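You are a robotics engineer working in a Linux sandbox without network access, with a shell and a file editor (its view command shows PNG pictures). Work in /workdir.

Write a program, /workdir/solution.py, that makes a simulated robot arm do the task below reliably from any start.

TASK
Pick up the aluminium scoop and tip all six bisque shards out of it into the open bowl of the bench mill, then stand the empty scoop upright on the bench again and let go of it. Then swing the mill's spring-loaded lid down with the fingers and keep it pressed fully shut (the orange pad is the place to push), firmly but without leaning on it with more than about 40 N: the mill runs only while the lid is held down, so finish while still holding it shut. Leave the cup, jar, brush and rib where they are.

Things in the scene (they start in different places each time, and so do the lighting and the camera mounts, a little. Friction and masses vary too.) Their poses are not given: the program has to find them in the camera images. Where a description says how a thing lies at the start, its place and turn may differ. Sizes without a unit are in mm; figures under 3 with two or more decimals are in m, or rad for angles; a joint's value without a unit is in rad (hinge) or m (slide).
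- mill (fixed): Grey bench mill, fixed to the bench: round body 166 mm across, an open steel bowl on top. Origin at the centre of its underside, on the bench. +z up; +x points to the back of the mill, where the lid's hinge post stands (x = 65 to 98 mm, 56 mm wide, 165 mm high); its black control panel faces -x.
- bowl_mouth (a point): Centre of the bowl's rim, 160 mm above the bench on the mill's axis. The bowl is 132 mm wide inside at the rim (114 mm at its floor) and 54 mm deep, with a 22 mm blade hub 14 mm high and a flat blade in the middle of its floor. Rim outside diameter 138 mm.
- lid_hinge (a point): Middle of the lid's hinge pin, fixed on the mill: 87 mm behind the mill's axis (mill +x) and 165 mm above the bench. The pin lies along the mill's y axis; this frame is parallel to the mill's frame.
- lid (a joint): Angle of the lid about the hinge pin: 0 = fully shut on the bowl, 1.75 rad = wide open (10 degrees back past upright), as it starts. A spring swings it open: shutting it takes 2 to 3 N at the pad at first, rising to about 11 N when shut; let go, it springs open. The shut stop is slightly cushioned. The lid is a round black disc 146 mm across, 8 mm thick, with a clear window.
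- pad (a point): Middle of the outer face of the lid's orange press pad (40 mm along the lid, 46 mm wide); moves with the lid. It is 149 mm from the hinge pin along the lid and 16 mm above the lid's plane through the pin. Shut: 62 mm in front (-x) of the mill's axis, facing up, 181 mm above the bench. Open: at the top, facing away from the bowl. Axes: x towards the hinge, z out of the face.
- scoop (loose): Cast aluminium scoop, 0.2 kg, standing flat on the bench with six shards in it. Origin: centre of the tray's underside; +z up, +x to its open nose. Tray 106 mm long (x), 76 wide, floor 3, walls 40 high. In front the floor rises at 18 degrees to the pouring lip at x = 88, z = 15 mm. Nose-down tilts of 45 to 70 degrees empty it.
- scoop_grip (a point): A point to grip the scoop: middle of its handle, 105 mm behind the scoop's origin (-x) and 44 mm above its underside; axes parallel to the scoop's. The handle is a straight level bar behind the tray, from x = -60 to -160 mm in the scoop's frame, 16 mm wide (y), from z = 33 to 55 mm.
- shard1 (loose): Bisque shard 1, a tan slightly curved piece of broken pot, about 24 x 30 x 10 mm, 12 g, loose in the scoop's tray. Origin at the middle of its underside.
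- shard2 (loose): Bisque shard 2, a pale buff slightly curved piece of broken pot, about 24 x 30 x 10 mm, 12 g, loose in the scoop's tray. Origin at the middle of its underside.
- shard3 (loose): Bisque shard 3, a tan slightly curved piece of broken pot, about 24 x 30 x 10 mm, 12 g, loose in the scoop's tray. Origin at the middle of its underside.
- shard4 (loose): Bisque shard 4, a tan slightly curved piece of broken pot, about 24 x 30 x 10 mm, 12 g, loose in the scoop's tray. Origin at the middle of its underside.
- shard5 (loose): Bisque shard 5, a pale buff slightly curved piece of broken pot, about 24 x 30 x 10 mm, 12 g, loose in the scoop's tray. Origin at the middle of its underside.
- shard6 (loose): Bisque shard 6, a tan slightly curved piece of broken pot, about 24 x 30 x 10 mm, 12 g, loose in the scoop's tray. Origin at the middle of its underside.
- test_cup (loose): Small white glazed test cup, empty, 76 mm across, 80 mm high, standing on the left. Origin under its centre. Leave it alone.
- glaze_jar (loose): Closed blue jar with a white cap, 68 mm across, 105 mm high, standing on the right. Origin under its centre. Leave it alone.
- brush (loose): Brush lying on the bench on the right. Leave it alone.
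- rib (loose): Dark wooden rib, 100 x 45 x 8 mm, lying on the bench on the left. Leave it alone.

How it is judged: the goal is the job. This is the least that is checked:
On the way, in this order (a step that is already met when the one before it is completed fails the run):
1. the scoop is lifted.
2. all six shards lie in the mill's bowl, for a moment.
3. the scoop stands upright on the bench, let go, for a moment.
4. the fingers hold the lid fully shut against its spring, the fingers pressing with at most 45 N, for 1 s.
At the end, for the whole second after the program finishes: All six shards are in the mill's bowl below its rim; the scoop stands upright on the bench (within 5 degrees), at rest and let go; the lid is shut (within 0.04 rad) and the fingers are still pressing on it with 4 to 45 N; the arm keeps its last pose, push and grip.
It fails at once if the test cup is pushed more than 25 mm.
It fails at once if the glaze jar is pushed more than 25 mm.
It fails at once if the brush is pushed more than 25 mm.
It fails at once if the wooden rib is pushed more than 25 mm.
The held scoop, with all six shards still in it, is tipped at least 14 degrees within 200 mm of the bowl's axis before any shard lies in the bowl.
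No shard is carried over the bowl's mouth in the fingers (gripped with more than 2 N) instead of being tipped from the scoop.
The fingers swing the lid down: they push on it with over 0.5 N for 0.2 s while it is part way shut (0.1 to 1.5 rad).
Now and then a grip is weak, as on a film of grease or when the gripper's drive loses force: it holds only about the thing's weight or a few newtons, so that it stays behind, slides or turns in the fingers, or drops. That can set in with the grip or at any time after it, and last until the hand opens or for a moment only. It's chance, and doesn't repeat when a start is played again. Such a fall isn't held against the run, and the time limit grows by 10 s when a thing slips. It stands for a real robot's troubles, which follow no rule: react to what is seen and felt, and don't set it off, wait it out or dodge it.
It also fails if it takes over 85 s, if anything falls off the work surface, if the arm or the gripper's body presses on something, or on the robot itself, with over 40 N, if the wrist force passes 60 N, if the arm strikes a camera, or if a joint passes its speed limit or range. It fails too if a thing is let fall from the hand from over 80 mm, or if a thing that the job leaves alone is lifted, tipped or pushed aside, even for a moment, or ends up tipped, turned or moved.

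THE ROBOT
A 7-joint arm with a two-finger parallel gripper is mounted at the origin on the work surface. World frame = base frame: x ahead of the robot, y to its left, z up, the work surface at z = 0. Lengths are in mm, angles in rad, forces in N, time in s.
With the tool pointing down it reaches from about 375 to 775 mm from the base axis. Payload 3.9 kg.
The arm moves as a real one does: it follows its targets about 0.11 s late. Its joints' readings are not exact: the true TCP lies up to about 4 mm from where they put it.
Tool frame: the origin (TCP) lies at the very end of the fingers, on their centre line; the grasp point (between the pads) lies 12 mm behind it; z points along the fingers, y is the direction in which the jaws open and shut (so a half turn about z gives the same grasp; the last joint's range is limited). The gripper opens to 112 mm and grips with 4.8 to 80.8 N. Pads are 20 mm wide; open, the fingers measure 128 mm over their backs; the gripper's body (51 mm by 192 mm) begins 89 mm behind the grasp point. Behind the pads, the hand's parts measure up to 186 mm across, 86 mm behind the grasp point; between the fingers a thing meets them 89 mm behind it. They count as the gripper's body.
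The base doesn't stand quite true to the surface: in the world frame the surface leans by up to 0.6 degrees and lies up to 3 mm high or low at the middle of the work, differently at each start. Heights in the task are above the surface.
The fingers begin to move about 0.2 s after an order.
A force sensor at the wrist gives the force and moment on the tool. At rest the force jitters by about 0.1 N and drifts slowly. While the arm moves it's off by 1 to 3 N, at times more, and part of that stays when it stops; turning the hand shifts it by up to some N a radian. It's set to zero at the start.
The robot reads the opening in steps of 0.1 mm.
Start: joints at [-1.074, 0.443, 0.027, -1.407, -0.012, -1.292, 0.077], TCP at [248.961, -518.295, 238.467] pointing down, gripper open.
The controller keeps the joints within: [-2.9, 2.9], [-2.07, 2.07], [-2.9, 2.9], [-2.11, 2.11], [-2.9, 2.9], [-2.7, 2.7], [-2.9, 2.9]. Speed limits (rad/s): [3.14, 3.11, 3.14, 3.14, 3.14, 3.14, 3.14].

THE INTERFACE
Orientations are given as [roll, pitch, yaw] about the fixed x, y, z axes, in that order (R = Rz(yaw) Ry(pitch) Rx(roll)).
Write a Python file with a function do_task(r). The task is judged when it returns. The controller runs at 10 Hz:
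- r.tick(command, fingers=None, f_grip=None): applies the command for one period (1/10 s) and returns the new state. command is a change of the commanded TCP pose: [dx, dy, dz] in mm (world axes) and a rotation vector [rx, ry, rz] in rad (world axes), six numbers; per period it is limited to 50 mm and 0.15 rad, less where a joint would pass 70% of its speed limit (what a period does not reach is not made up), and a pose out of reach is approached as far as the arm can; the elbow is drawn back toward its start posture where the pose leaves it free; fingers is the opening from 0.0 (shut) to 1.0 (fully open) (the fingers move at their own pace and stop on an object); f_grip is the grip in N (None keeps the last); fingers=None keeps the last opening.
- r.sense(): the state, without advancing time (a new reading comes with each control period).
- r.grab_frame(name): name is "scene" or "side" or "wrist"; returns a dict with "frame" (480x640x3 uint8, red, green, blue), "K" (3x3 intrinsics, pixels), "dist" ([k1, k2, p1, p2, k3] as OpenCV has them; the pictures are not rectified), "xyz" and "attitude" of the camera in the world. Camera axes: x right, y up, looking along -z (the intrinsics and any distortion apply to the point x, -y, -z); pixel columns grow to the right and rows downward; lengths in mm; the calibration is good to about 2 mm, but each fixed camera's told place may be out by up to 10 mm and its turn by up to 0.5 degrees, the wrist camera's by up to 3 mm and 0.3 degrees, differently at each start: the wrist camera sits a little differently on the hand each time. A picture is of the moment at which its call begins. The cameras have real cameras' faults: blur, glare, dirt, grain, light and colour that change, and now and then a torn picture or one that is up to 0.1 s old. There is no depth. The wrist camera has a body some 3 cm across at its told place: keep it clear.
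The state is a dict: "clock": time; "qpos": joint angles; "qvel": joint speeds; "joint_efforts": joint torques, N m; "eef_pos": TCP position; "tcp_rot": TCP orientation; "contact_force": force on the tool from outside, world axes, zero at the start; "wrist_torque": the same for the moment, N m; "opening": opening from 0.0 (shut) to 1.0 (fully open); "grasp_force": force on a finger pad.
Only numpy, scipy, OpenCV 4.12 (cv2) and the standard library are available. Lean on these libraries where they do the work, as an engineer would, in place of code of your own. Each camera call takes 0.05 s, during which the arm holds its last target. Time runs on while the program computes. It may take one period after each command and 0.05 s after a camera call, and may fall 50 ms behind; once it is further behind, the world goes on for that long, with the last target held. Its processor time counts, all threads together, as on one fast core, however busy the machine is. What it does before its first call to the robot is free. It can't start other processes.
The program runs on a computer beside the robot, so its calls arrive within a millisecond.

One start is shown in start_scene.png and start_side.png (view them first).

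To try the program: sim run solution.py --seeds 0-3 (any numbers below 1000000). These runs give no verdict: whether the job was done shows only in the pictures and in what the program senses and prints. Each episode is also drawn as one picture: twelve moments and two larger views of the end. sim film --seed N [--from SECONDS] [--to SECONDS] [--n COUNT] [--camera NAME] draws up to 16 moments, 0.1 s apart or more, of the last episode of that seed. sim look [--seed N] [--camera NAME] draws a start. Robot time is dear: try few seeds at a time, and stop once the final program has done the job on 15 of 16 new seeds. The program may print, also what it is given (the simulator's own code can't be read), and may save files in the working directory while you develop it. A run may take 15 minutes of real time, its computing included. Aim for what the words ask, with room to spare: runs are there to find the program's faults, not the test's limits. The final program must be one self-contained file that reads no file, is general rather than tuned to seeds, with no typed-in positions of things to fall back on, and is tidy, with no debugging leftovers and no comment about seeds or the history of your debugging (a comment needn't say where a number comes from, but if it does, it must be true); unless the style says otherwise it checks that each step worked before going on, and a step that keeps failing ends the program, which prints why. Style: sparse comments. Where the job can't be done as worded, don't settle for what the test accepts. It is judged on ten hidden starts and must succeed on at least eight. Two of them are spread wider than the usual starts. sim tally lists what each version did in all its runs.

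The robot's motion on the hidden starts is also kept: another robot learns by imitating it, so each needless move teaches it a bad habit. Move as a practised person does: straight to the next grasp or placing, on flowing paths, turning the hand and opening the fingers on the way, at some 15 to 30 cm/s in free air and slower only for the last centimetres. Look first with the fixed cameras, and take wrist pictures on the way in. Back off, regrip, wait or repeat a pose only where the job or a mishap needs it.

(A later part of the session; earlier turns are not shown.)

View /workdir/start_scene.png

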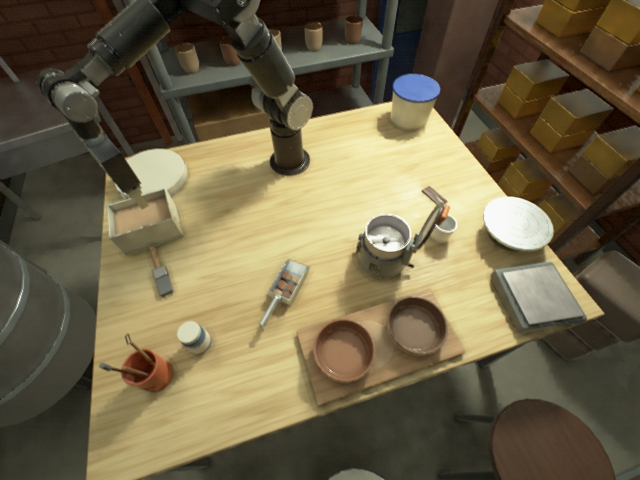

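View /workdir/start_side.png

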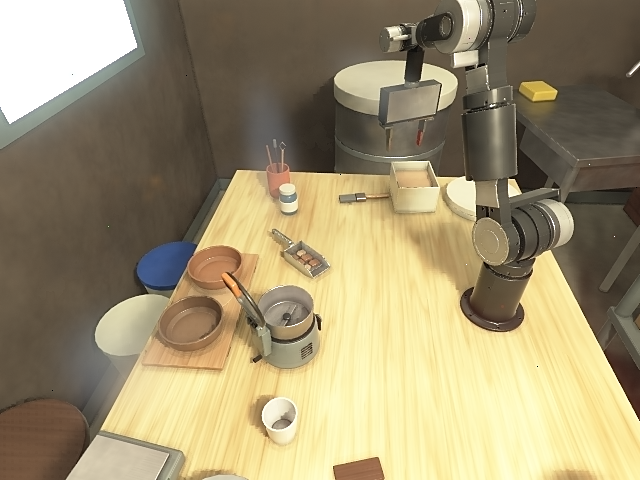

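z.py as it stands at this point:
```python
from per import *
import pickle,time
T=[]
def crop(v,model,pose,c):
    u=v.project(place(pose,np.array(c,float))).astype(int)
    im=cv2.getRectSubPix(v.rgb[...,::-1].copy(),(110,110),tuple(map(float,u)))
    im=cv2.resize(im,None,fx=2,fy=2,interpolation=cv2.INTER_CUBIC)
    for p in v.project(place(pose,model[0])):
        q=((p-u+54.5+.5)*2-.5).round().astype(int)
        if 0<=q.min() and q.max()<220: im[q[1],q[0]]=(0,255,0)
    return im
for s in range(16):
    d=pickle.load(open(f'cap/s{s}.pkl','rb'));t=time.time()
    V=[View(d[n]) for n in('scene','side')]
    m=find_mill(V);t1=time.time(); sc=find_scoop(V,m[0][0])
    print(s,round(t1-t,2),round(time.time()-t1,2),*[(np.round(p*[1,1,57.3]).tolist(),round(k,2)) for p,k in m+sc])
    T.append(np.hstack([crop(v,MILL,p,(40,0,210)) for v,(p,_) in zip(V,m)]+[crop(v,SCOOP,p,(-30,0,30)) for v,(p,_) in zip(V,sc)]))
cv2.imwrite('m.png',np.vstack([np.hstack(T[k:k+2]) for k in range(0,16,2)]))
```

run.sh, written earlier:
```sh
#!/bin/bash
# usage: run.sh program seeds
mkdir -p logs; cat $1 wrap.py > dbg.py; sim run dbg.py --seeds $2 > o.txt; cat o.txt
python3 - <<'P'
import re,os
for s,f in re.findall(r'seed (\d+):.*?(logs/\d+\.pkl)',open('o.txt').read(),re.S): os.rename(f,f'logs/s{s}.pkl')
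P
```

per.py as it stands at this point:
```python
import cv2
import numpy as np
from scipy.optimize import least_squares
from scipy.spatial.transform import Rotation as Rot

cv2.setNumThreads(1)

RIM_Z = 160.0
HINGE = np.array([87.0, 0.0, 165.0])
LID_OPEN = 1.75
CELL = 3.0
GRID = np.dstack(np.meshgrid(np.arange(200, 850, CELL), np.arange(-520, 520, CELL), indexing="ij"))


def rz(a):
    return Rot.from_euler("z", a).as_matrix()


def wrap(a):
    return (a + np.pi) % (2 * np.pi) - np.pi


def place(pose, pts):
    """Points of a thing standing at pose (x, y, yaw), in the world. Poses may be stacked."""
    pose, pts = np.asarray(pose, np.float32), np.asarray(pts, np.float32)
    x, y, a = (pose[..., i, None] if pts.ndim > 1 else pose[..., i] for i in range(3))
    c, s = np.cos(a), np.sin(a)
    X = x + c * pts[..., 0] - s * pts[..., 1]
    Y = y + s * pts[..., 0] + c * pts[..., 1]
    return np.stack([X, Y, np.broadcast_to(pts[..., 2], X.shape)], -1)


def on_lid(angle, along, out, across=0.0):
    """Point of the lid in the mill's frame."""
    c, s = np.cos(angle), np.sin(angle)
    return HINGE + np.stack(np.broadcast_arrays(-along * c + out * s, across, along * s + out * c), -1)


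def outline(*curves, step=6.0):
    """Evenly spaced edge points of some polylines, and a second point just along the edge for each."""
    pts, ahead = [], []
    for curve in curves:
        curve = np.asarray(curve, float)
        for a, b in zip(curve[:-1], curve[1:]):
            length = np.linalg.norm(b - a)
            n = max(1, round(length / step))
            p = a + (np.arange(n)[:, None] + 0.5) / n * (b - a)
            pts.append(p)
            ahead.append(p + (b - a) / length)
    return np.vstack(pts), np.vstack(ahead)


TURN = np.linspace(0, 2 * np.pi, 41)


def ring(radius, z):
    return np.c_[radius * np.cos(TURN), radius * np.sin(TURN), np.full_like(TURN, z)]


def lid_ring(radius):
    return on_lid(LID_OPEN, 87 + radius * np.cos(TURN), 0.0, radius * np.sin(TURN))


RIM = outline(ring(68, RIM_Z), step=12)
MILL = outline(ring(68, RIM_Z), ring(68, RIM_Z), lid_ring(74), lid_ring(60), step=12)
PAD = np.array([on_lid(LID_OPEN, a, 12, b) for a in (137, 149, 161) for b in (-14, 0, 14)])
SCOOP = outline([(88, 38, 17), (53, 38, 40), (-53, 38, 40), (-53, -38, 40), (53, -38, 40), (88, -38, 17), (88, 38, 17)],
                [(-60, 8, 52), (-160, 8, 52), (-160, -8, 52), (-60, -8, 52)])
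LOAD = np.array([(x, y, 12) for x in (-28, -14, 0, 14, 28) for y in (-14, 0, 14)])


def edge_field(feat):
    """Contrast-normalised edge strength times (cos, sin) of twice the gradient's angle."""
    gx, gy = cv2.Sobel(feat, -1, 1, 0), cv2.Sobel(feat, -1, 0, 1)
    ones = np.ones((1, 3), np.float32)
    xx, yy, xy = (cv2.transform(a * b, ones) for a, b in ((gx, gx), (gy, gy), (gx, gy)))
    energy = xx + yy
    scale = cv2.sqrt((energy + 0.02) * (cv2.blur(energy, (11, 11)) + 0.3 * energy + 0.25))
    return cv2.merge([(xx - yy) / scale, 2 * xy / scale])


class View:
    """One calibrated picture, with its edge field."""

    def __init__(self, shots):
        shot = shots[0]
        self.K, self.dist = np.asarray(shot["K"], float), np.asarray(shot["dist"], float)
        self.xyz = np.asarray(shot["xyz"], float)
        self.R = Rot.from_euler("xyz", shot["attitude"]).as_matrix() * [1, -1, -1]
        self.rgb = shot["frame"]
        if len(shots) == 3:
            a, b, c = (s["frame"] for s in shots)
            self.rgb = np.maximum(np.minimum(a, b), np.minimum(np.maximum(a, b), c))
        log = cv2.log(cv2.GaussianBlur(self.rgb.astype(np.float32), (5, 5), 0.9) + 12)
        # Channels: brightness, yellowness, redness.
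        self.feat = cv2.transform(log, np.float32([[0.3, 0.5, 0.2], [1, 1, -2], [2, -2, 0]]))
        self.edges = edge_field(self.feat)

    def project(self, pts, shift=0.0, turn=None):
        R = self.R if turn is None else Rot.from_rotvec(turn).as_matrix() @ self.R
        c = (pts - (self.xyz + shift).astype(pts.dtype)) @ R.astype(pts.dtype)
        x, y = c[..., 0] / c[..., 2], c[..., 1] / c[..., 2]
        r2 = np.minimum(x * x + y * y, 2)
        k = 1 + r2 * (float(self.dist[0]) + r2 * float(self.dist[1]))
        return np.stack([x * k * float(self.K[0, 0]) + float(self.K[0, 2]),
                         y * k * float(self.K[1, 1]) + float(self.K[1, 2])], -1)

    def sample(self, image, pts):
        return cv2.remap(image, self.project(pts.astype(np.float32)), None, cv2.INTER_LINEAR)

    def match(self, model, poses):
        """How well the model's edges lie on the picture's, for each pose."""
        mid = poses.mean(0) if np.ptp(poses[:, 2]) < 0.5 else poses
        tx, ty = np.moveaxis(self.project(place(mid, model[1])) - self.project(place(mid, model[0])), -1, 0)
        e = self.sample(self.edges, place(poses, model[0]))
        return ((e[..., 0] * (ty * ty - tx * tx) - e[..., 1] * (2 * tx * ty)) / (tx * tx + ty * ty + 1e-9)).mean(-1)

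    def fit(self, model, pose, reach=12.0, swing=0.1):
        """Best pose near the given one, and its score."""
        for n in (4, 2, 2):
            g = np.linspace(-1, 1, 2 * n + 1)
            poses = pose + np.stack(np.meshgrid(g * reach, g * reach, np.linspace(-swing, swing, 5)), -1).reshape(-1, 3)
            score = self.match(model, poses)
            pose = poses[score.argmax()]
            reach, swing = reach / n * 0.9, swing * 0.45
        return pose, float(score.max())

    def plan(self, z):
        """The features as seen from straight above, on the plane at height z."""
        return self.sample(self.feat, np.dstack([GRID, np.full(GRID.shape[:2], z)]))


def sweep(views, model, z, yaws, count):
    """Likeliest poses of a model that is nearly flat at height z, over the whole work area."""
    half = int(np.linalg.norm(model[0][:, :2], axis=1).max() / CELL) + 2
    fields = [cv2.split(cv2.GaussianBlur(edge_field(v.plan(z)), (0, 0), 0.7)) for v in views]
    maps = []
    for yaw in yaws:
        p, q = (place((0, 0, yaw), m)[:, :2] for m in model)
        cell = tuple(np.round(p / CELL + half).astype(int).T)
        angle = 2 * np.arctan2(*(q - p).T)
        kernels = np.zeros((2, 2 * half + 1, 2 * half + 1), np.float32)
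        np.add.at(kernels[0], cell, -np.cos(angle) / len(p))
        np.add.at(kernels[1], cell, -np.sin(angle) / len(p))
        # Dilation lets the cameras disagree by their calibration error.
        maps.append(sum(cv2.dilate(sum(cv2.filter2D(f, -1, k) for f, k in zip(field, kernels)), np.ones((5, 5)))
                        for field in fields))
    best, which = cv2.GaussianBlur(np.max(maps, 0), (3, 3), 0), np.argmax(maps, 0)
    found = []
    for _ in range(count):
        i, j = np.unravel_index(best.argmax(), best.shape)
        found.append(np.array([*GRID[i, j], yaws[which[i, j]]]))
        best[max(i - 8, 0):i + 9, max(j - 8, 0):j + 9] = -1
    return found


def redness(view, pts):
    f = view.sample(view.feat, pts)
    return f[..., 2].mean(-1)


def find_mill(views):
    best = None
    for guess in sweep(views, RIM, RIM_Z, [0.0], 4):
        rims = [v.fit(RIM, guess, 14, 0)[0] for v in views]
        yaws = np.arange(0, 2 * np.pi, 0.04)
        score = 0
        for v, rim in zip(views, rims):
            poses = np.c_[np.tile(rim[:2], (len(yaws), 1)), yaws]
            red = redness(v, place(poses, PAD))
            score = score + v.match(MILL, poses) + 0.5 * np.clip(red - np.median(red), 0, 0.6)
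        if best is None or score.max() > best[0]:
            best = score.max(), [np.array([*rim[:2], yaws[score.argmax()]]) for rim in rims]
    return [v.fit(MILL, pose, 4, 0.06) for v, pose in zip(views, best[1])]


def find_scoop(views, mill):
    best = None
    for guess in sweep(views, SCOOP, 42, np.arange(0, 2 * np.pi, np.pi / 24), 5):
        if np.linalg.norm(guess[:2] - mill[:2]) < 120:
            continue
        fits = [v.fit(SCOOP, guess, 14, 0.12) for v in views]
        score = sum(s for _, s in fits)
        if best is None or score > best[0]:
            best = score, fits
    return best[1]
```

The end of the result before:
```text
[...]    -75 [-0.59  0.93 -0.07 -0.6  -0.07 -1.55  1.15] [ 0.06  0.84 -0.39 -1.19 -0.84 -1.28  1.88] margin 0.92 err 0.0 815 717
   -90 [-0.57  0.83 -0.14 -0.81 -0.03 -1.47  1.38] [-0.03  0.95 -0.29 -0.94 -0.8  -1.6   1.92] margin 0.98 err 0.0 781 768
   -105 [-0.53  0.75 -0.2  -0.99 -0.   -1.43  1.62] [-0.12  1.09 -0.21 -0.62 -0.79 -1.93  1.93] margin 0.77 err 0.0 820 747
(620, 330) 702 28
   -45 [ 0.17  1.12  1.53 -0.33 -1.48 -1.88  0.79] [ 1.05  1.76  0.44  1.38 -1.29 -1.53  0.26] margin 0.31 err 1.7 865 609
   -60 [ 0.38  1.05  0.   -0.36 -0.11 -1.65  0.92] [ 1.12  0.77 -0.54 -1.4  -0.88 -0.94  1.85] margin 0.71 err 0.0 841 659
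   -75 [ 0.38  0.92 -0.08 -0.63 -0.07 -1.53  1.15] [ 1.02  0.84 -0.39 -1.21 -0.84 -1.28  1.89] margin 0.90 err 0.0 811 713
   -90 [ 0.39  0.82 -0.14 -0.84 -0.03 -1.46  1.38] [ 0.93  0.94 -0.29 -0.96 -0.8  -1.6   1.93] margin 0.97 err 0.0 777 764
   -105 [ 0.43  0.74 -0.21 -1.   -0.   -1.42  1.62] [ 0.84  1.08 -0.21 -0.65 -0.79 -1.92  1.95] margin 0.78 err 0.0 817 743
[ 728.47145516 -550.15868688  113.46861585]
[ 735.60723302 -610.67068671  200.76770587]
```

```bash
cd /workdir; python3 - <<'E'
s=open('per.py').read()
s=s.replace("CELL = 3.0","CELL = 4.0").replace("np.pi / 24), 5)","np.pi / 20), 4)").replace("best[max(i - 8, 0):i + 9, max(j - 8, 0):j + 9]","best[max(i - 12, 0):i + 13, max(j - 12, 0):j + 13]").replace("np.ones((5, 5))","np.ones((4, 4))").replace("np.ones((4, 4))","np.ones((5, 5))").replace("v.fit(RIM, guess, 14, 0)","v.fit(RIM, guess, 20, 0)").replace("v.fit(SCOOP, guess, 14, 0.12)","v.fit(SCOOP, guess, 18, 0.12)").replace("for n in (4, 2, 2):","for n in (max(2, round(reach / 3)), 2, 2):")
open('per.py','w').write(s)
E
python3 z.py
cat > mot.py <<'E'


GRIP = np.array([-88.0, 0.0, 28.0])  # TCP in the scoop's frame
SHOULDER, HAND_LENGTH, STRETCH = np.array([0, 0, 277.0]), 351.0, 815.0
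UP = np.array([0.0, 0.0, 1.0])


class Failed(Exception):
    pass


def hand(yaw, tilt=0.0):
    """Fingers down, tool x along yaw; a tilt lowers the nose of a held scoop."""
    return Rot.from_euler("xyz", [np.pi, -tilt, yaw])


def in_hand(pts):
    return (np.asarray(pts, float) - GRIP) * [-1, 1, -1]


def within_reach(p, R):
    """R, leaning towards the base as far as the arm's length demands."""
    axis = np.array([p[1], -p[0], 0]) / np.hypot(p[0], p[1])
    for _ in range(3):
        excess = np.linalg.norm(p - R.apply([0, 0, HAND_LENGTH]) - SHOULDER) - STRETCH
        if excess < 0.5:
            break
        R = Rot.from_rotvec(axis * excess / (0.8 * HAND_LENGTH)) * R
    return R


HAND = np.array([(x, y, z) for x in (-12, 12) for y in (-20, 0, 20) for z in (0,)]
                + [(x, y, -98) for x in (-26, 26) for y in range(-96, 97, 24)] + [(71, 0, -175)], float)
LOADED = np.vstack([HAND, in_hand([(x, y, 0) for x in (-53, -18, 18, 53, 88) for y in (-38, 0, 38)]
                                  + [(x, 0, 33) for x in (-120, -160)])])
MILL_TOP = np.vstack([ring(70, 165), ring(35, 165), on_lid(LID_OPEN, 87 + 76 * np.cos(TURN), 4, 76 * np.sin(TURN)),
                      on_lid(LID_OPEN, 169, 16, np.array([-23.0, 0, 23]))])


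class Arm:
    """Streams straight-line targets through a smoothing filter, which rounds corners and ramps speed."""
    TAPS = np.array([1, 2, 3, 3, 2, 1]) / 12

    def __init__(self, r):
        self.r, self.state = r, r.sense()
        self.fingers = self.grip = self.watch = None
        self.cmd = self.pose()
        self.jump(*self.cmd)

    def pose(self):
        return np.array(self.state["eef_pos"]), Rot.from_euler("xyz", self.state["tcp_rot"])

    @property
    def force(self):
        return np.array(self.state["contact_force"])

    @property
    def gap(self):
        return 112 * self.state["opening"]

    def jump(self, p, R):
        """Sets the target without smoothing."""
        self.p, self.R = p, R
        self.recent = [(p, R)] * len(self.TAPS)

    def step(self, p=None, R=None):
        self.p, self.R = self.p if p is None else p, self.R if R is None else R
        self.recent = self.recent[1:] + [(self.p, self.R)]
        p = self.TAPS @ np.array([t[0] for t in self.recent])
        R = Rot.concatenate([t[1] for t in self.recent]).mean(self.TAPS)
        move = np.r_[p - self.cmd[0], (R * self.cmd[1].inv()).as_rotvec()]
        self.state = self.r.tick(move, fingers=self.fingers, f_grip=self.grip)
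        self.cmd = p, R
        if self.watch:
            self.watch()

    def go(self, p, R=None, speed=250.0, spin=0.9):
        p0, R0 = self.p, self.R
        turn = np.zeros(3) if R is None else (R * R0.inv()).as_rotvec()
        n = max(1, round(10 * max(np.linalg.norm(p - p0) / speed, np.linalg.norm(turn) / spin)))
        for k in np.arange(1, n + 1) / n:
            self.step(p0 + k * (p - p0), Rot.from_rotvec(k * turn) * R0)

    def hold(self, ticks):
        for _ in range(ticks):
            self.step()

    def route(self, goal, yaw, tilt, body, mill, speed=250.0, spin=0.9):
        """Targets, one a period, along a straight line in plan that arches over the mill where it must."""
        x_axis = self.R.apply([1.0, 0, 0])
        bearing0, bearing1 = np.arctan2(self.p[1], self.p[0]), np.arctan2(goal[1], goal[0])
        yaw0 = bearing0 + wrap(np.arctan2(x_axis[1], x_axis[0]) - bearing0)
        yaw1 = bearing1 + wrap(yaw - bearing1)
        tilt0 = np.arcsin(x_axis[2])
        k = np.linspace(0, 1, 41)
        path = self.p + k[:, None] * (goal - self.p)

        def attitude(p, s):
            return within_reach(p, hand(yaw0 + s * (yaw1 - yaw0), tilt0 * (1 - s) ** 2 + tilt * s ** 2))

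        tops = place(mill, MILL_TOP)
        for i in range(1, len(k) - 1):
            if np.linalg.norm(path[i, :2] - mill[:2]) < 400:
                pts = attitude(path[i], k[i]).apply(body)
                near = cdist(pts[:, :2] + path[i, :2], tops[:, :2]) < 32
                if near.any():
                    path[i, 2] = max(path[i, 2], (tops[:, 2] - pts[:, 2, None])[near].max() + 30)
        hull = ConvexHull(np.r_[np.c_[k, path[:, 2]], [[0, -1], [1, -1]]]).vertices
        hull = np.sort(hull[hull < len(k)])
        path[:, 2] = np.interp(k, k[hull], path[hull, 2])
        turn = np.hypot(yaw1 - yaw0, tilt - tilt0) / (len(k) - 1)
        clock = np.r_[0, np.cumsum(np.maximum(np.linalg.norm(np.diff(path, axis=0), axis=1) / speed, turn / spin))]
        for t in np.linspace(0, clock[-1], max(1, round(10 * clock[-1])) + 1)[1:]:
            p = np.array([np.interp(t, clock, c) for c in path.T])
            yield p, attitude(p, np.interp(t, clock, k))


class Job:
    def __init__(self, r):
        self.r, self.arm = r, Arm(r)

    def fixed_views(self):
        return [View([self.r.grab_frame(name) for _ in range(3)]) for name in ("scene", "side")]

    def wrist_view(self):
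        view = View([self.r.grab_frame("wrist")])
        p, R = self.arm.pose()
        view.edges[360:] = 0
        for side in (-1, 1):
            half = self.arm.gap / 2
            box = [(x, side * (half + y), z) for x in (-13, 13) for y, z in ((-2, 2), (11, 2), (-2, -70), (22, -70))]
            cv2.fillConvexPoly(view.edges, cv2.convexHull(view.project(p + R.apply(box)).astype(np.int32)), (0, 0))
        return view

    def survey(self):
        views = self.fixed_views()
        mills = find_mill(views)
        self.mill = np.mean([p for p, _ in mills], 0)
        scoops = find_scoop(views, self.mill)
        self.scoop = np.mean([p for p, _ in scoops], 0)
        print('fixed', mills, scoops)

    def pick(self):
        arm = self.arm
        arm.fingers, arm.grip = 0.45, 75
        for target in arm.route(place(self.scoop, GRIP) + 170 * UP, self.scoop[2] + np.pi, 0, HAND, self.mill):
            arm.step(*target)
        seen, first = [], self.scoop
        for height in (135, 95, 60):
            arm.go(place(self.scoop, GRIP) + height * UP, hand(self.scoop[2] + np.pi), speed=190)
            pose, score = self.wrist_view().fit(SCOOP, self.scoop, 21 if not seen else 12, 0.06)
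            print('wrist scoop', pose, score)
            if score > 0.3:
                seen.append(pose)
                self.scoop = np.median(seen, 0)
        self.mill[:2] += 0.8 * (self.scoop - first)[:2]
        print('mill', self.mill)
        grip = place(self.scoop, GRIP).astype(float)
        arm.go(grip + 30 * UP, hand(self.scoop[2] + np.pi), speed=150)
        arm.go(grip, speed=100)
        arm.hold(2)
        arm.fingers = 0
        for _ in range(15):
            arm.step()
            if arm.state["grasp_force"] > 40:
                break
        arm.go(grip + 130 * UP, speed=180)

    def pour_pose(self, degrees):
        R = hand(self.heading, np.radians(degrees))
        lip = place((*self.mill[:2], self.heading), (20, 0, np.interp(degrees, (10, 30, 62), (200, 178, 164))))
        return lip - R.apply(in_hand((88, 0, 15))), R

    def pour(self):
        arm = self.arm
        bearing = np.arctan2(self.mill[1], self.mill[0])
        self.heading = next(h for h in bearing + np.radians([-90, -105, 90, 105]) if abs(wrap(h - self.mill[2])) > 1.3)
        for target in arm.route(self.pour_pose(6)[0], self.heading, np.radians(6), LOADED, self.mill, 230):
            arm.step(*target)
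        for degrees in np.arange(8, 63, 2.7):
            arm.step(*self.pour_pose(degrees))
        arm.hold(7)
        for degrees in (57, 51, 45, 39, 33, 27):
            arm.step(*self.pour_pose(degrees))

    def put_back(self):
        arm = self.arm
        grip = place(self.scoop, GRIP).astype(float)
        for target in arm.route(grip + 130 * UP, self.scoop[2] + np.pi, 0, LOADED, self.mill):
            arm.step(*target)
        arm.go(grip + 20 * UP, hand(self.scoop[2] + np.pi), speed=200)
        arm.go(grip, speed=60)
        arm.hold(5)
        arm.fingers = 0.45
        arm.hold(4)
        arm.go(grip + 130 * UP, speed=220)

    def pad_pose(self, angle, off=0.0):
        # The fingertips' leading edge, 9 mm from the TCP, rides on the pad.
        p = place(self.mill, on_lid(angle, 154, 16 + off) + [9, 0, 0]).astype(float)
        return p, within_reach(p, hand(self.mill[2] - np.pi / 2))

    def shut_lid(self):
        arm = self.arm
        arm.fingers = 0
        targets = list(arm.route(self.pad_pose(LID_OPEN, 55)[0], self.mill[2] - np.pi / 2, 0, HAND, self.mill))
        seen = []
        def look():
            pose, score = self.wrist_view().fit(MILL, self.mill, 12, 0.06)
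            print('wrist mill', pose, score)
            if score > 0.3:
                seen.append(pose)
                self.mill = np.median(seen, 0)
        for i, target in enumerate(targets):
            arm.step(*target)
            if len(targets) - i in (1, 4):
                look()
        arm.go(*self.pad_pose(LID_OPEN, 20), speed=150)
        look()
        free = arm.force
        arm.go(*self.pad_pose(LID_OPEN), speed=100)
        for angle in np.r_[np.arange(1.66, 0.2, -0.095), 0.16, 0.11, 0.08, 0.06]:
            arm.step(*self.pad_pose(angle))
        arm.hold(3)
        steady = 0
        for _ in range(60):
            push = arm.force[2] - free[2]
            steady = steady + 1 if 17 < push < 28 else 0
            if steady > 12:
                break
            arm.jump(arm.cmd[0] - UP * np.clip((21 - push) * (0.1 if push < 14.5 else 0.03), -0.5, 1.0), arm.R)
            arm.step()
        print(arm.force - free, arm.pose()[0])
        arm.hold(15)
        self.fixed_views()


def do_task(r):
    job = Job(r)
    job.survey()
    job.pick()
    job.pour()
    job.put_back()
    job.shut_lid()
E
sed -i 's/^from scipy.optimize import least_squares/from scipy.optimize import least_squares\nfrom scipy.spatial import ConvexHull\nfrom scipy.spatial.distance import cdist/' per.py
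cat per.py mot.py > v1.py
cat > fake.py <<'E'
# offline kinematic stand-in for checking paths without robot time
import sys,pickle,numpy as np,time,importlib,ik
from scipy.spatial.transform import Rotation as Ro
S=importlib.import_module(sys.argv[1])
np.set_printoptions(suppress=True,precision=2,linewidth=200)
class R:
    def __init__(s):
        s.q=ik.Q0.copy();s.p,M,_=ik.fk(s.q);s.R=Ro.from_matrix(M);s.t=0;s.log=[];s.f=1
    def sense(s): return dict(clock=s.t,eef_pos=s.p,tcp_rot=s.R.as_euler('xyz'),opening=max(s.f,.14),grasp_force=75.*(s.f==0),contact_force=np.zeros(3),wrist_torque=np.zeros(3),qpos=s.q)
    def tick(s,c,fingers=None,f_grip=None):
        if fingers is not None:s.f=fingers
        s.p=s.p+c[:3];s.R=Ro.from_rotvec(c[3:])*s.R;q,e=ik.solve(s.q,s.p,s.R.as_matrix());s.t+=.1
        s.log.append((s.p,s.R,q,np.abs(q-s.q).max()*10,e,s.f,s.stage));s.q=q;return s.sense()
class W:
    def fit(s,m,p,*a):return p.copy(),.9
rng=np.random.default_rng(0)
S.print=lambda *a:None
for it in range(24):
    sg=rng.choice([-1,1]);m=np.array([rng.uniform(410,620),sg*rng.uniform(80,330),rng.uniform(.6,1.6)])
    while 1:
        sc=np.array([rng.uniform(410,620),-sg*rng.uniform(120,340),rng.uniform(2.0,3.25)])
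        if abs(sc[1]-m[1])>290:break
    r=R();j=S.Job(r);j.mill=m.copy();j.scoop=sc.copy();j.wrist_view=lambda:W();j.fixed_views=lambda:0
    for st in('pick','pour','put_back','shut_lid'): r.stage=st;getattr(j,st)()
    tops=S.place(m,S.MILL_TOP);out={}
    for p,Rr,q,v,e,f,st in r.log:
        if st=='shut_lid' and np.linalg.norm(p-j.pad_pose(1.75,20)[0])<15:break
        b=S.LOADED if st in('pour','put_back') and f==0 else S.HAND
        out[st]=min(out.get(st,1e9),S.cdist(Rr.apply(b)+p,tops).min())
    Q=np.array([l[2] for l in r.log])
    print(m,sc,'t %.1f'%r.t,'clear',np.round(list(out.values())),'lim %.2f'%(ik.LIM-np.abs(Q)).min(),'v %.2f'%max(l[3] for l in r.log),'err %.1f'%max(l[4] for l in r.log),'zmax %.0f'%max(l[0][2] for l in r.log))
E
python3 fake.py v1
```

```text
0 0.08 0.46 ([443.0, 302.0, 44.0], 0.66) ([455.0, 294.0, 47.0], 0.67) ([546.0, -215.0, 165.0], 0.85) ([551.0, -207.0, 167.0], 0.58)
1 0.08 0.46 ([549.0, -141.0, 83.0], 0.85) ([555.0, -146.0, 85.0], 0.58) ([611.0, 197.0, 130.0], 0.79) ([598.0, 201.0, 131.0], 0.79)
2 0.08 0.5 ([502.0, 299.0, 48.0], 0.79) ([519.0, 302.0, 50.0], 0.62) ([514.0, -178.0, 133.0], 0.79) ([522.0, -170.0, 134.0], 0.7)
3 0.08 0.48 ([583.0, -291.0, 67.0], 0.79) ([581.0, -298.0, 67.0], 0.61) ([515.0, 280.0, 133.0], 0.76) ([510.0, 283.0, 132.0], 0.67)
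4 0.07 0.45 ([507.0, 302.0, 43.0], 0.72) ([519.0, 296.0, 45.0], 0.68) ([469.0, -140.0, 129.0], 0.83) ([481.0, -134.0, 129.0], 0.61)
5 0.07 0.43 ([530.0, -249.0, 53.0], 0.69) ([527.0, -238.0, 54.0], 0.58) ([572.0, 134.0, 126.0], 0.79) ([571.0, 141.0, 127.0], 0.76)
6 0.07 0.43 ([494.0, 101.0, 62.0], 0.82) ([493.0, 103.0, 57.0], 0.7) ([584.0, -192.0, 151.0], 0.83) ([580.0, -197.0, 153.0], 0.61)
7 0.07 0.49 ([543.0, -214.0, 49.0], 0.62) ([554.0, -217.0, 52.0], 0.6) ([506.0, 192.0, 159.0], 0.82) ([514.0, 185.0, 161.0], 0.62)
8 0.07 0.47 ([550.0, 278.0, 77.0], 0.88) ([529.0, 276.0, 75.0], 0.65) ([510.0, -272.0, 153.0], 0.77) ([490.0, -285.0, 154.0], 0.52)
9 0.08 0.49 ([586.0, -278.0, 79.0], 0.84) ([588.0, -249.0, 76.0], 0.66) ([560.0, 226.0, 169.0], 0.74) ([559.0, 242.0, 170.0], 0.74)
10 0.07 0.45 ([558.0, 200.0, 50.0], 0.79) ([554.0, 201.0, 48.0], 0.63) ([506.0, -151.0, 172.0], 0.88) ([501.0, -144.0, 174.0], 0.63)
11 0.06 0.4 ([589.0, 82.0, 44.0], 0.78) ([598.0, 87.0, 42.0], 0.61) ([425.0, -277.0, 123.0], 0.77) ([438.0, -270.0, 125.0], 0.6)
12 0.07 0.42 ([471.0, -128.0, 46.0], 0.72) ([467.0, -129.0, 50.0], 0.7) ([560.0, 267.0, 131.0], 0.71) ([550.0, 278.0, 131.0], 0.85)
13 0.07 0.44 ([520.0, -239.0, 53.0], 0.75) ([516.0, -241.0, 51.0], 0.64) ([428.0, 333.0, 155.0], 0.69) ([420.0, 330.0, 156.0], 0.78)
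14 0.07 0.43 ([446.0, -298.0, 79.0], 0.73) ([464.0, -328.0, 87.0], 0.54) ([469.0, 263.0, 179.0], 0.73) ([470.0, 261.0, 178.0], 0.73)
15 0.07 0.46 ([430.0, 279.0, 45.0], 0.82) ([423.0, 287.0, 47.0], 0.65) ([459.0, -286.0, 132.0], 0.73) ([446.0, -275.0, 134.0], 0.56)
[466.66  90.24   0.62] [ 580.79 -320.81    2.76] t 25.3 clear [333.   7.   7.  27.] lim 0.12 v 1.66 err 0.0 zmax 351
[563.19 215.91   1.54] [ 581.33 -120.6     3.07] t 25.6 clear [190.   7.   7.  23.] lim 0.57 v 1.49 err 0.0 zmax 357
[563.23 123.91   1.46] [ 523.71 -185.94    2.53] t 24.5 clear [205.   6.   7.  24.] lim 0.50 v 1.59 err 0.0 zmax 357
[ 415.95 -111.07    1.27] [545.91 255.38   2.48] t 28.8 clear [30.  7.  9. 41.] lim 0.14 v 1.08 err 0.0 zmax 426
[ 615.98 -251.39    1.25] [554.57 205.56   2.17] t 28.2 clear [47.  7.  9. 41.] lim 0.34 v 0.96 err 0.0 zmax 425
[561.51 211.34   0.91] [ 512.03 -315.69    3.17] t 25.9 clear [360.   7.   7.  22.] lim 0.48 v 1.65 err 0.0 zmax 358
[530.02 160.47   1.19] [ 480.96 -206.16    3.11] t 25.3 clear [203.   7.   7.  23.] lim 0.38 v 1.63 err 0.0 zmax 357
[ 457.7  -235.8     0.68] [584.86 293.16   2.3 ] t 30.0 clear [38.  7.  9. 41.] lim 0.31 v 0.91 err 0.0 zmax 420
[422.3  164.03   0.75] [ 504.57 -295.19    2.29] t 25.7 clear [414.   7.   7.  26.] lim 0.06 v 1.26 err 0.0 zmax 355
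[420.92 181.14   0.8 ] [ 429.06 -247.67    2.37] t 25.1 clear [350.   7.   7.  26.] lim 0.07 v 1.42 err 0.0 zmax 356
[451.9  315.53   0.97] [ 432.15 -258.4     3.16] t 26.6 clear [409.   7.   7.  22.] lim 0.32 v 1.43 err 0.0 zmax 357
[502.48 318.65   1.1 ] [ 499.3  -256.45    3.24] t 26.6 clear [406.   7.   7.  21.] lim 0.46 v 1.47 err 0.0 zmax 358
[506.61 269.43   1.1 ] [ 521.16 -292.87    2.52] t 27.0 clear [465.   6.   7.  21.] lim 0.40 v 1.01 err 0.0 zmax 358
[564.24 257.79   1.53] [ 434.14 -280.38    3.16] t 26.2 clear [371.   6.   7.  22.] lim 0.48 v 1.50 err 0.0 zmax 357
[413.09 295.91   1.58] [ 611.01 -152.73    3.22] t 26.6 clear [360.   6.   7.  22.] lim 0.26 v 1.66 err 0.0 zmax 357
[596.89 285.59   1.08] [ 458.8  -296.41    3.15] t 26.8 clear [415.   6.   7.  20.] lim 0.58 v 1.30 err 0.0 zmax 360
[523.18 190.69   1.53] [ 418.51 -281.04    2.77] t 25.6 clear [335.   7.   7.  24.] lim 0.43 v 1.46 err 0.0 zmax 357
[ 415.96 -259.8     0.62] [569.17 232.81   3.16] t 30.5 clear [39.  7.  9. 41.] lim 0.24 v 0.96 err 0.0 zmax 403
[586.68 -96.67   0.94] [500.36 332.53   2.7 ] t 28.7 clear [68.  6.  9. 39.] lim 0.22 v 0.76 err 0.0 zmax 398
[ 464.36 -140.42    1.49] [533.09 241.9    3.01] t 29.3 clear [27.  7.  9. 42.] lim 0.32 v 0.98 err 0.0 zmax 429
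[ 470.57 -183.22    1.42] [541.57 331.     2.46] t 30.0 clear [28.  7.  9. 44.] lim 0.38 v 0.93 err 0.0 zmax 431
[526.05 228.48   1.45] [ 440.55 -209.43    3.14] t 25.4 clear [273.   7.   7.  23.] lim 0.41 v 1.65 err 0.0 zmax 357
[582.77 183.85   1.43] [ 412.09 -200.31    2.1 ] t 25.5 clear [323.   6.   7.  23.] lim 0.32 v 0.86 err 0.0 zmax 357
[ 547.05 -148.46    1.3 ] [608.2  147.9    3.08] t 28.5 clear [24.  6.  8. 37.] lim 0.53 v 0.83 err 0.0 zmax 426
```

```bash
cd /workdir; python3 - <<'E'
s=open('per.py').read()
s=s.replace("return [v.fit(MILL, pose, 4, 0.06) for v, pose in zip(views, best[1])]","return [v.fit(MILL, np.mean(best[1], 0), 22, 0.1) for v in views]")
open('per.py','w').write(s)
s=open('mot.py').read()
s=s.replace("SHOULDER, HAND_LENGTH, STRETCH = np.array([0, 0, 277.0]), 351.0, 815.0","SHOULDER, HAND_LENGTH = np.array([0, 0, 277.0]), 351.0\nSTRETCH = (495.0, 815.0)  # comfortable distances from shoulder to wrist")
s=s.replace('''        excess = np.linalg.norm(p - R.apply([0, 0, HAND_LENGTH]) - SHOULDER) - STRETCH
        if excess < 0.5:''','''        stretch = np.linalg.norm(p - R.apply([0, 0, HAND_LENGTH]) - SHOULDER)
        excess = stretch - np.clip(stretch, *STRETCH)
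        if abs(excess) < 0.5:''')
s=s.replace("for y in (-20, 0, 20) for z in (0,)]","for y in (-20, 0, 20) for z in (0,)]").replace("LOADED = ","OPEN_HAND = np.vstack([HAND, [(0, -40, 0), (0, 40, 0)]])\nLOADED = ")
s=s.replace("np.pi, 0, HAND, self.mill)","np.pi, 0, OPEN_HAND, self.mill)").replace("< 32","< 36").replace("LID_OPEN, 55)","LID_OPEN, 62)")
open('mot.py','w').write(s)
E
python3 z.py | cut -c1-80; cat per.py mot.py > v1.py; sed -i 's/tops=S.place(m,S.MILL_TOP)/tops=S.place(m,np.delete(S.MILL_TOP,np.s_[41:82],0))/' fake.py; python3 fake.py v1 | cut -c45-; ./run.sh v1.py 0-5
```

```text
0 0.1 0.48 ([443.0, 302.0, 44.0], 0.66) ([454.0, 294.0, 46.0], 0.67) ([546.0, -2
1 0.09 0.46 ([549.0, -141.0, 84.0], 0.85) ([540.0, -135.0, 82.0], 0.68) ([611.0,
2 0.08 0.44 ([502.0, 299.0, 48.0], 0.79) ([519.0, 301.0, 50.0], 0.62) ([514.0, -
3 0.07 0.45 ([583.0, -291.0, 67.0], 0.79) ([580.0, -298.0, 67.0], 0.61) ([515.0,
4 0.07 0.5 ([507.0, 302.0, 44.0], 0.72) ([519.0, 295.0, 45.0], 0.68) ([469.0, -1
5 0.09 0.47 ([530.0, -250.0, 53.0], 0.69) ([527.0, -239.0, 54.0], 0.58) ([572.0,
6 0.09 0.51 ([495.0, 101.0, 61.0], 0.82) ([493.0, 103.0, 57.0], 0.7) ([584.0, -1
7 0.09 0.46 ([543.0, -214.0, 49.0], 0.62) ([554.0, -217.0, 52.0], 0.6) ([506.0, 
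8 0.09 0.49 ([550.0, 278.0, 77.0], 0.88) ([529.0, 276.0, 75.0], 0.65) ([510.0, -
9 0.08 0.45 ([586.0, -278.0, 79.0], 0.84) ([588.0, -249.0, 76.0], 0.66) ([560.0,
10 0.09 0.51 ([558.0, 200.0, 49.0], 0.79) ([554.0, 201.0, 47.0], 0.62) ([506.0, 
11 0.09 0.46 ([589.0, 83.0, 44.0], 0.78) ([599.0, 88.0, 38.0], 0.65) ([425.0, -2
12 0.09 0.54 ([470.0, -127.0, 46.0], 0.72) ([467.0, -129.0, 50.0], 0.7) ([560.0,
13 0.08 0.41 ([520.0, -240.0, 53.0], 0.75) ([516.0, -242.0, 51.0], 0.64) ([428.0
14 0.07 0.44 ([444.0, -301.0, 83.0], 0.72) ([453.0, -308.0, 80.0], 0.62) ([469.0
15 0.08 0.41 ([430.0, 279.0, 45.0], 0.82) ([424.0, 287.0, 42.0], 0.66) ([459.0, 
.76] t 25.4 clear [333.  18.  21.  31.] lim 0.12 v 1.66 err 0.0 zmax 351
.07] t 25.8 clear [190.  18.  21.  26.] lim 0.57 v 1.49 err 0.0 zmax 358
.53] t 24.6 clear [205.  18.  21.  27.] lim 0.50 v 1.60 err 0.0 zmax 357
.48] t 28.9 clear [34. 18. 21. 37.] lim 0.14 v 1.07 err 0.0 zmax 428
.17] t 28.3 clear [47. 18. 21. 37.] lim 0.34 v 0.95 err 0.0 zmax 426
.17] t 26.1 clear [360.  18.  18.  27.] lim 0.48 v 1.65 err 0.0 zmax 359
.11] t 25.5 clear [203.  18.  20.  26.] lim 0.38 v 1.64 err 0.0 zmax 358
.3 ] t 30.1 clear [39. 18. 21. 37.] lim 0.31 v 0.91 err 0.0 zmax 423
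.29] t 25.8 clear [414.  18.  21.  28.] lim 0.11 v 1.26 err 0.0 zmax 355
.37] t 25.3 clear [350.  18.  20.  28.] lim 0.11 v 1.43 err 0.0 zmax 357
.16] t 26.7 clear [409.  18.  17.  26.] lim 0.32 v 1.43 err 0.0 zmax 357
.24] t 26.8 clear [406.  18.  17.  26.] lim 0.46 v 1.47 err 0.0 zmax 358
.52] t 27.1 clear [465.  18.  19.  25.] lim 0.40 v 1.01 err 0.0 zmax 358
.16] t 26.3 clear [371.  18.  17.  25.] lim 0.48 v 1.50 err 0.0 zmax 357
.22] t 26.7 clear [360.  18.  20.  26.] lim 0.26 v 1.66 err 0.0 zmax 357
.15] t 26.9 clear [415.  18.  17.  22.] lim 0.58 v 1.30 err 0.0 zmax 361
.77] t 25.7 clear [335.  18.  19.  27.] lim 0.43 v 1.46 err 0.0 zmax 357
.16] t 30.6 clear [40. 18. 21. 37.] lim 0.24 v 0.96 err 0.0 zmax 407
] t 29.0 clear [68. 18. 21. 36.] lim 0.22 v 0.76 err 0.0 zmax 401
.01] t 29.4 clear [31. 18. 21. 37.] lim 0.32 v 0.98 err 0.0 zmax 430
.46] t 30.1 clear [28. 18. 21. 37.] lim 0.38 v 0.93 err 0.0 zmax 433
.14] t 25.6 clear [273.  18.  18.  27.] lim 0.41 v 1.65 err 0.0 zmax 357
.1 ] t 25.6 clear [323.  18.  20.  26.] lim 0.32 v 0.86 err 0.0 zmax 357
.08] t 28.7 clear [30. 18. 21. 37.] lim 0.53 v 0.83 err 0.0 zmax 427
seed 0: ran (26.46 s, 0.46 s of it while the program computed)
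  peaks (forces smoothed over 0.04 s; joint_speed as a share of its limit): {'wrist_N': 27.69, 'joint_speed': 0.41}
  printed:
    fixed [(array([443.44285714, 302.20428571,   0.7725    ]), 0.6598240733146667), (array([454.28571429, 293.86785714,   0.810125  ]), 0.6695332527160645)] [(array([ 545.7425    , -214.6075    ,    2.88743339]), 0.8521690964698792), (array([ 551.135     , -207.3925    ,    2.92043339]), 0.5777550935745239)]
    wrist scoop [ 559.83125    -217.            2.89650839] 0.5476405024528503
    wrist scoop [ 562.53125    -217.7425        2.89043339] 0.5321292281150818
    wrist scoop [ 549.18125    -214.37125       2.88739589] 0.4745193421840668
    mill [457.97828571 293.23607143   0.7913125 ]
    wrist mill [446.58578571 288.88607143   0.7552375 ] 0.22765043377876282
    wrist mill [445.37078571 288.88607143   0.7748125 ] 0.5626291036605835
    wrist mill [449.11328571 291.88607143   0.7013125 ] 0.34138765931129456
    [-0.03617217  7.22559702 22.67934186] [407.66654382 255.87400856 184.04402081]
    logs/1799222376285280304.pkl
seed 1: ran (29.07 s, 0.47 s of it while the program computed)
  peaks (forces smoothed over 0.04 s; joint_speed as a share of its limit): {'wrist_N': 22.37, 'joint_speed': 0.32}
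  printed:
    fixed [(array([ 548.58214286, -140.93571429,    1.457625  ]), 0.8520110845565796), (array([ 539.61714286, -134.97214286,    1.432375  ]), 0.6762598156929016)] [(array([610.6075    , 197.        ,   2.27396486]), 0.7853016257286072), (array([598.3       , 201.0425    ,   2.29211486]), 0.7884337306022644)]
    wrist scoop [607.45375    193.62875      2.27088986] 0.4704763889312744
    wrist scoop [597.84625    204.27875      2.27696486] 0.6086038947105408
    wrist scoop [598.3        204.95375      2.27392736] 0.4882752299308777
    mill [ 539.17664286 -133.74792857    1.445     ]
    wrist mill [ 543.82664286 -124.00542857    1.351925  ] 0.09135199338197708
    wrist mill [ 539.17664286 -132.39792857    1.437575  ] 0.2904110550880432
    wrist mill [ 538.43414286 -133.00542857    1.454075  ] 0.37768349051475525
    [-3.70951318 -4.35858315 20.64027473] [ 528.61988375 -197.761904    179.34507744]
    logs/1799222375160525421.pkl
seed 2: ran (26.57 s, 0.47 s of it while the program computed)
  peaks (forces smoothed over 0.04 s; joint_speed as a share of its limit): {'wrist_N': 27.85, 'joint_speed': 0.29}
  printed:
    fixed [(array([502.365     , 298.92142857,   0.84      ]), 0.7913342714309692), (array([518.71571429, 301.42785714,   0.872625  ]), 0.620797336101532)] [(array([ 513.65      , -178.35      ,    2.31911486]), 0.7936923503875732), (array([ 522.35      , -169.9575    ,    2.33396486]), 0.6982038617134094)]
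    wrist scoop [ 507.65       -184.80375       2.30261486] 0.49316930770874023
    wrist scoop [ 507.95       -184.50375       2.29961486] 0.45929521322250366
    wrist scoop [ 505.8425     -182.56125       2.30718986] 0.44245293736457825
    mill [502.26035714 291.89464286   0.8563125 ]
    wrist mill [497.30285714 290.54464286   0.7571625 ] 0.35042521357536316
    wrist mill [497.30285714 291.28714286   0.6715125 ] 0.6475330591201782
    wrist mill [499.56035714 293.91589286   0.7743375 ] 0.3854958415031433
    [-0.40327293  6.27475155 22.95313392] [459.28243687 252.18271451 180.94606602]
    logs/1799222375105114474.pkl
seed 3: ran (31.17 s, 0.47 s of it while the program computed)
  peaks (forces smoothed over 0.04 s; joint_speed as a share of its limit): {'wrist_N': 23.98, 'joint_speed': 0.23}
  printed:
    fixed [(array([ 583.15714286, -290.86428571,    1.172375  ]), 0.7903282046318054), (array([ 580.47785714, -297.78642857,    1.172375  ]), 0.6086441874504089)] [(array([515.35      , 280.35      ,   2.32919449]), 0.7576686143875122), (array([510.3925    , 283.35      ,   2.30219449]), 0.6739362478256226)]
    wrist scoop [505.96375    281.5425       2.32784449] 0.3703077733516693
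    wrist scoop [504.31375    285.285        2.32041949] 0.4880782961845398
    wrist scoop [504.53125    285.50625      2.31670699] 0.5143402814865112
    mill [ 575.1455     -291.57735714    1.172375  ]
    wrist mill [ 559.2305     -307.49235714    1.073225  ] 0.0
    wrist mill [ 572.888      -285.57735714    1.199375  ] 0.18069115281105042
    wrist mill [ 575.1455     -287.22735714    1.1663    ] 0.3781568109989166
    [-5.70854144 -8.15439693 23.21377582] [ 550.0298982  -345.41550286  176.74632824]
    logs/1799222376723844558.pkl
seed 4: ran (26.01 s, 0.41 s of it while the program computed)
  peaks (forces smoothed over 0.04 s; joint_speed as a share of its limit): {'wrist_N': 31.07, 'joint_speed': 0.26}
  printed:
    fixed [(array([507.16071429, 301.71428571,   0.76      ]), 0.7194517254829407), (array([518.64      , 294.79214286,   0.7825    ]), 0.677189826965332)] [(array([ 468.7425    , -139.515     ,    2.24426486]), 0.8315418362617493), (array([ 480.6075    , -133.65      ,    2.25911486]), 0.6057992577552795)]
    wrist scoop [ 478.2825     -138.84          2.22168986] 0.44625988602638245
    wrist scoop [ 476.9325     -135.5325        2.21561486] 0.453276127576828
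    wrist scoop [ 477.3        -135.40125       2.21430236] 0.41370853781700134
    mill [515.00035714 299.09321429   0.77125   ]
    wrist mill [518.60785714 296.09321429   0.777325  ] 0.3830166757106781
    wrist mill [519.35035714 298.35071429   0.777325  ] 0.4257853627204895
    wrist mill [517.32910714 304.12946429   0.748675  ] 0.5071552395820618
    [-5.71304446  7.58831653 25.21255973] [477.70879339 260.71306588 182.1715864 ]
    logs/1799222417342078617.pkl
seed 5: ran (28.69 s, 0.39 s of it while the program computed)
  peaks (forces smoothed over 0.04 s; joint_speed as a share of its limit): {'wrist_N': 24.51, 'joint_speed': 0.24}
  printed:
    fixed [(array([ 530.01428571, -249.5       ,    0.922375  ]), 0.6892257332801819), (array([ 526.87142857, -238.65714286,    0.947625  ]), 0.580837607383728)] [(array([571.65      , 134.35      ,   2.19911486]), 0.7948389649391174), (array([570.7425    , 141.2575    ,   2.21396486]), 0.7575691938400269)]
    wrist scoop [568.80375    137.06125      2.18396486] 0.42044249176979065
    wrist scoop [567.45375    139.76125      2.18396486] 0.4525406062602997
    wrist scoop [570.08625    137.66875      2.17788986] 0.41634300351142883
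    mill [ 526.52885714 -244.18657143    0.935     ]
    wrist mill [ 510.61385714 -260.10157143    0.83585   ] 0.0
    wrist mill [ 535.09385714 -244.92907143    1.03415   ] 0.16752347350120544
    wrist mill [ 524.27135714 -244.79407143    0.912425  ] 0.41509824991226196
    [-5.18868106 -4.19213564 22.25167722] [ 488.10390216 -294.75507765  176.5007243 ]
    logs/1799222419107054372.pkl
seed 0 drawn, picture: /workdir/pics/film_25_0.png
seed 1 drawn, picture: /workdir/pics/film_25_1.png
seed 2 drawn, picture: /workdir/pics/film_25_2.png
seed 3 drawn, picture: /workdir/pics/film_25_3.png
seed 4 drawn, picture: /workdir/pics/film_25_4.png
seed 5 drawn, picture: /workdir/pics/film_25_5.png
6 run
```

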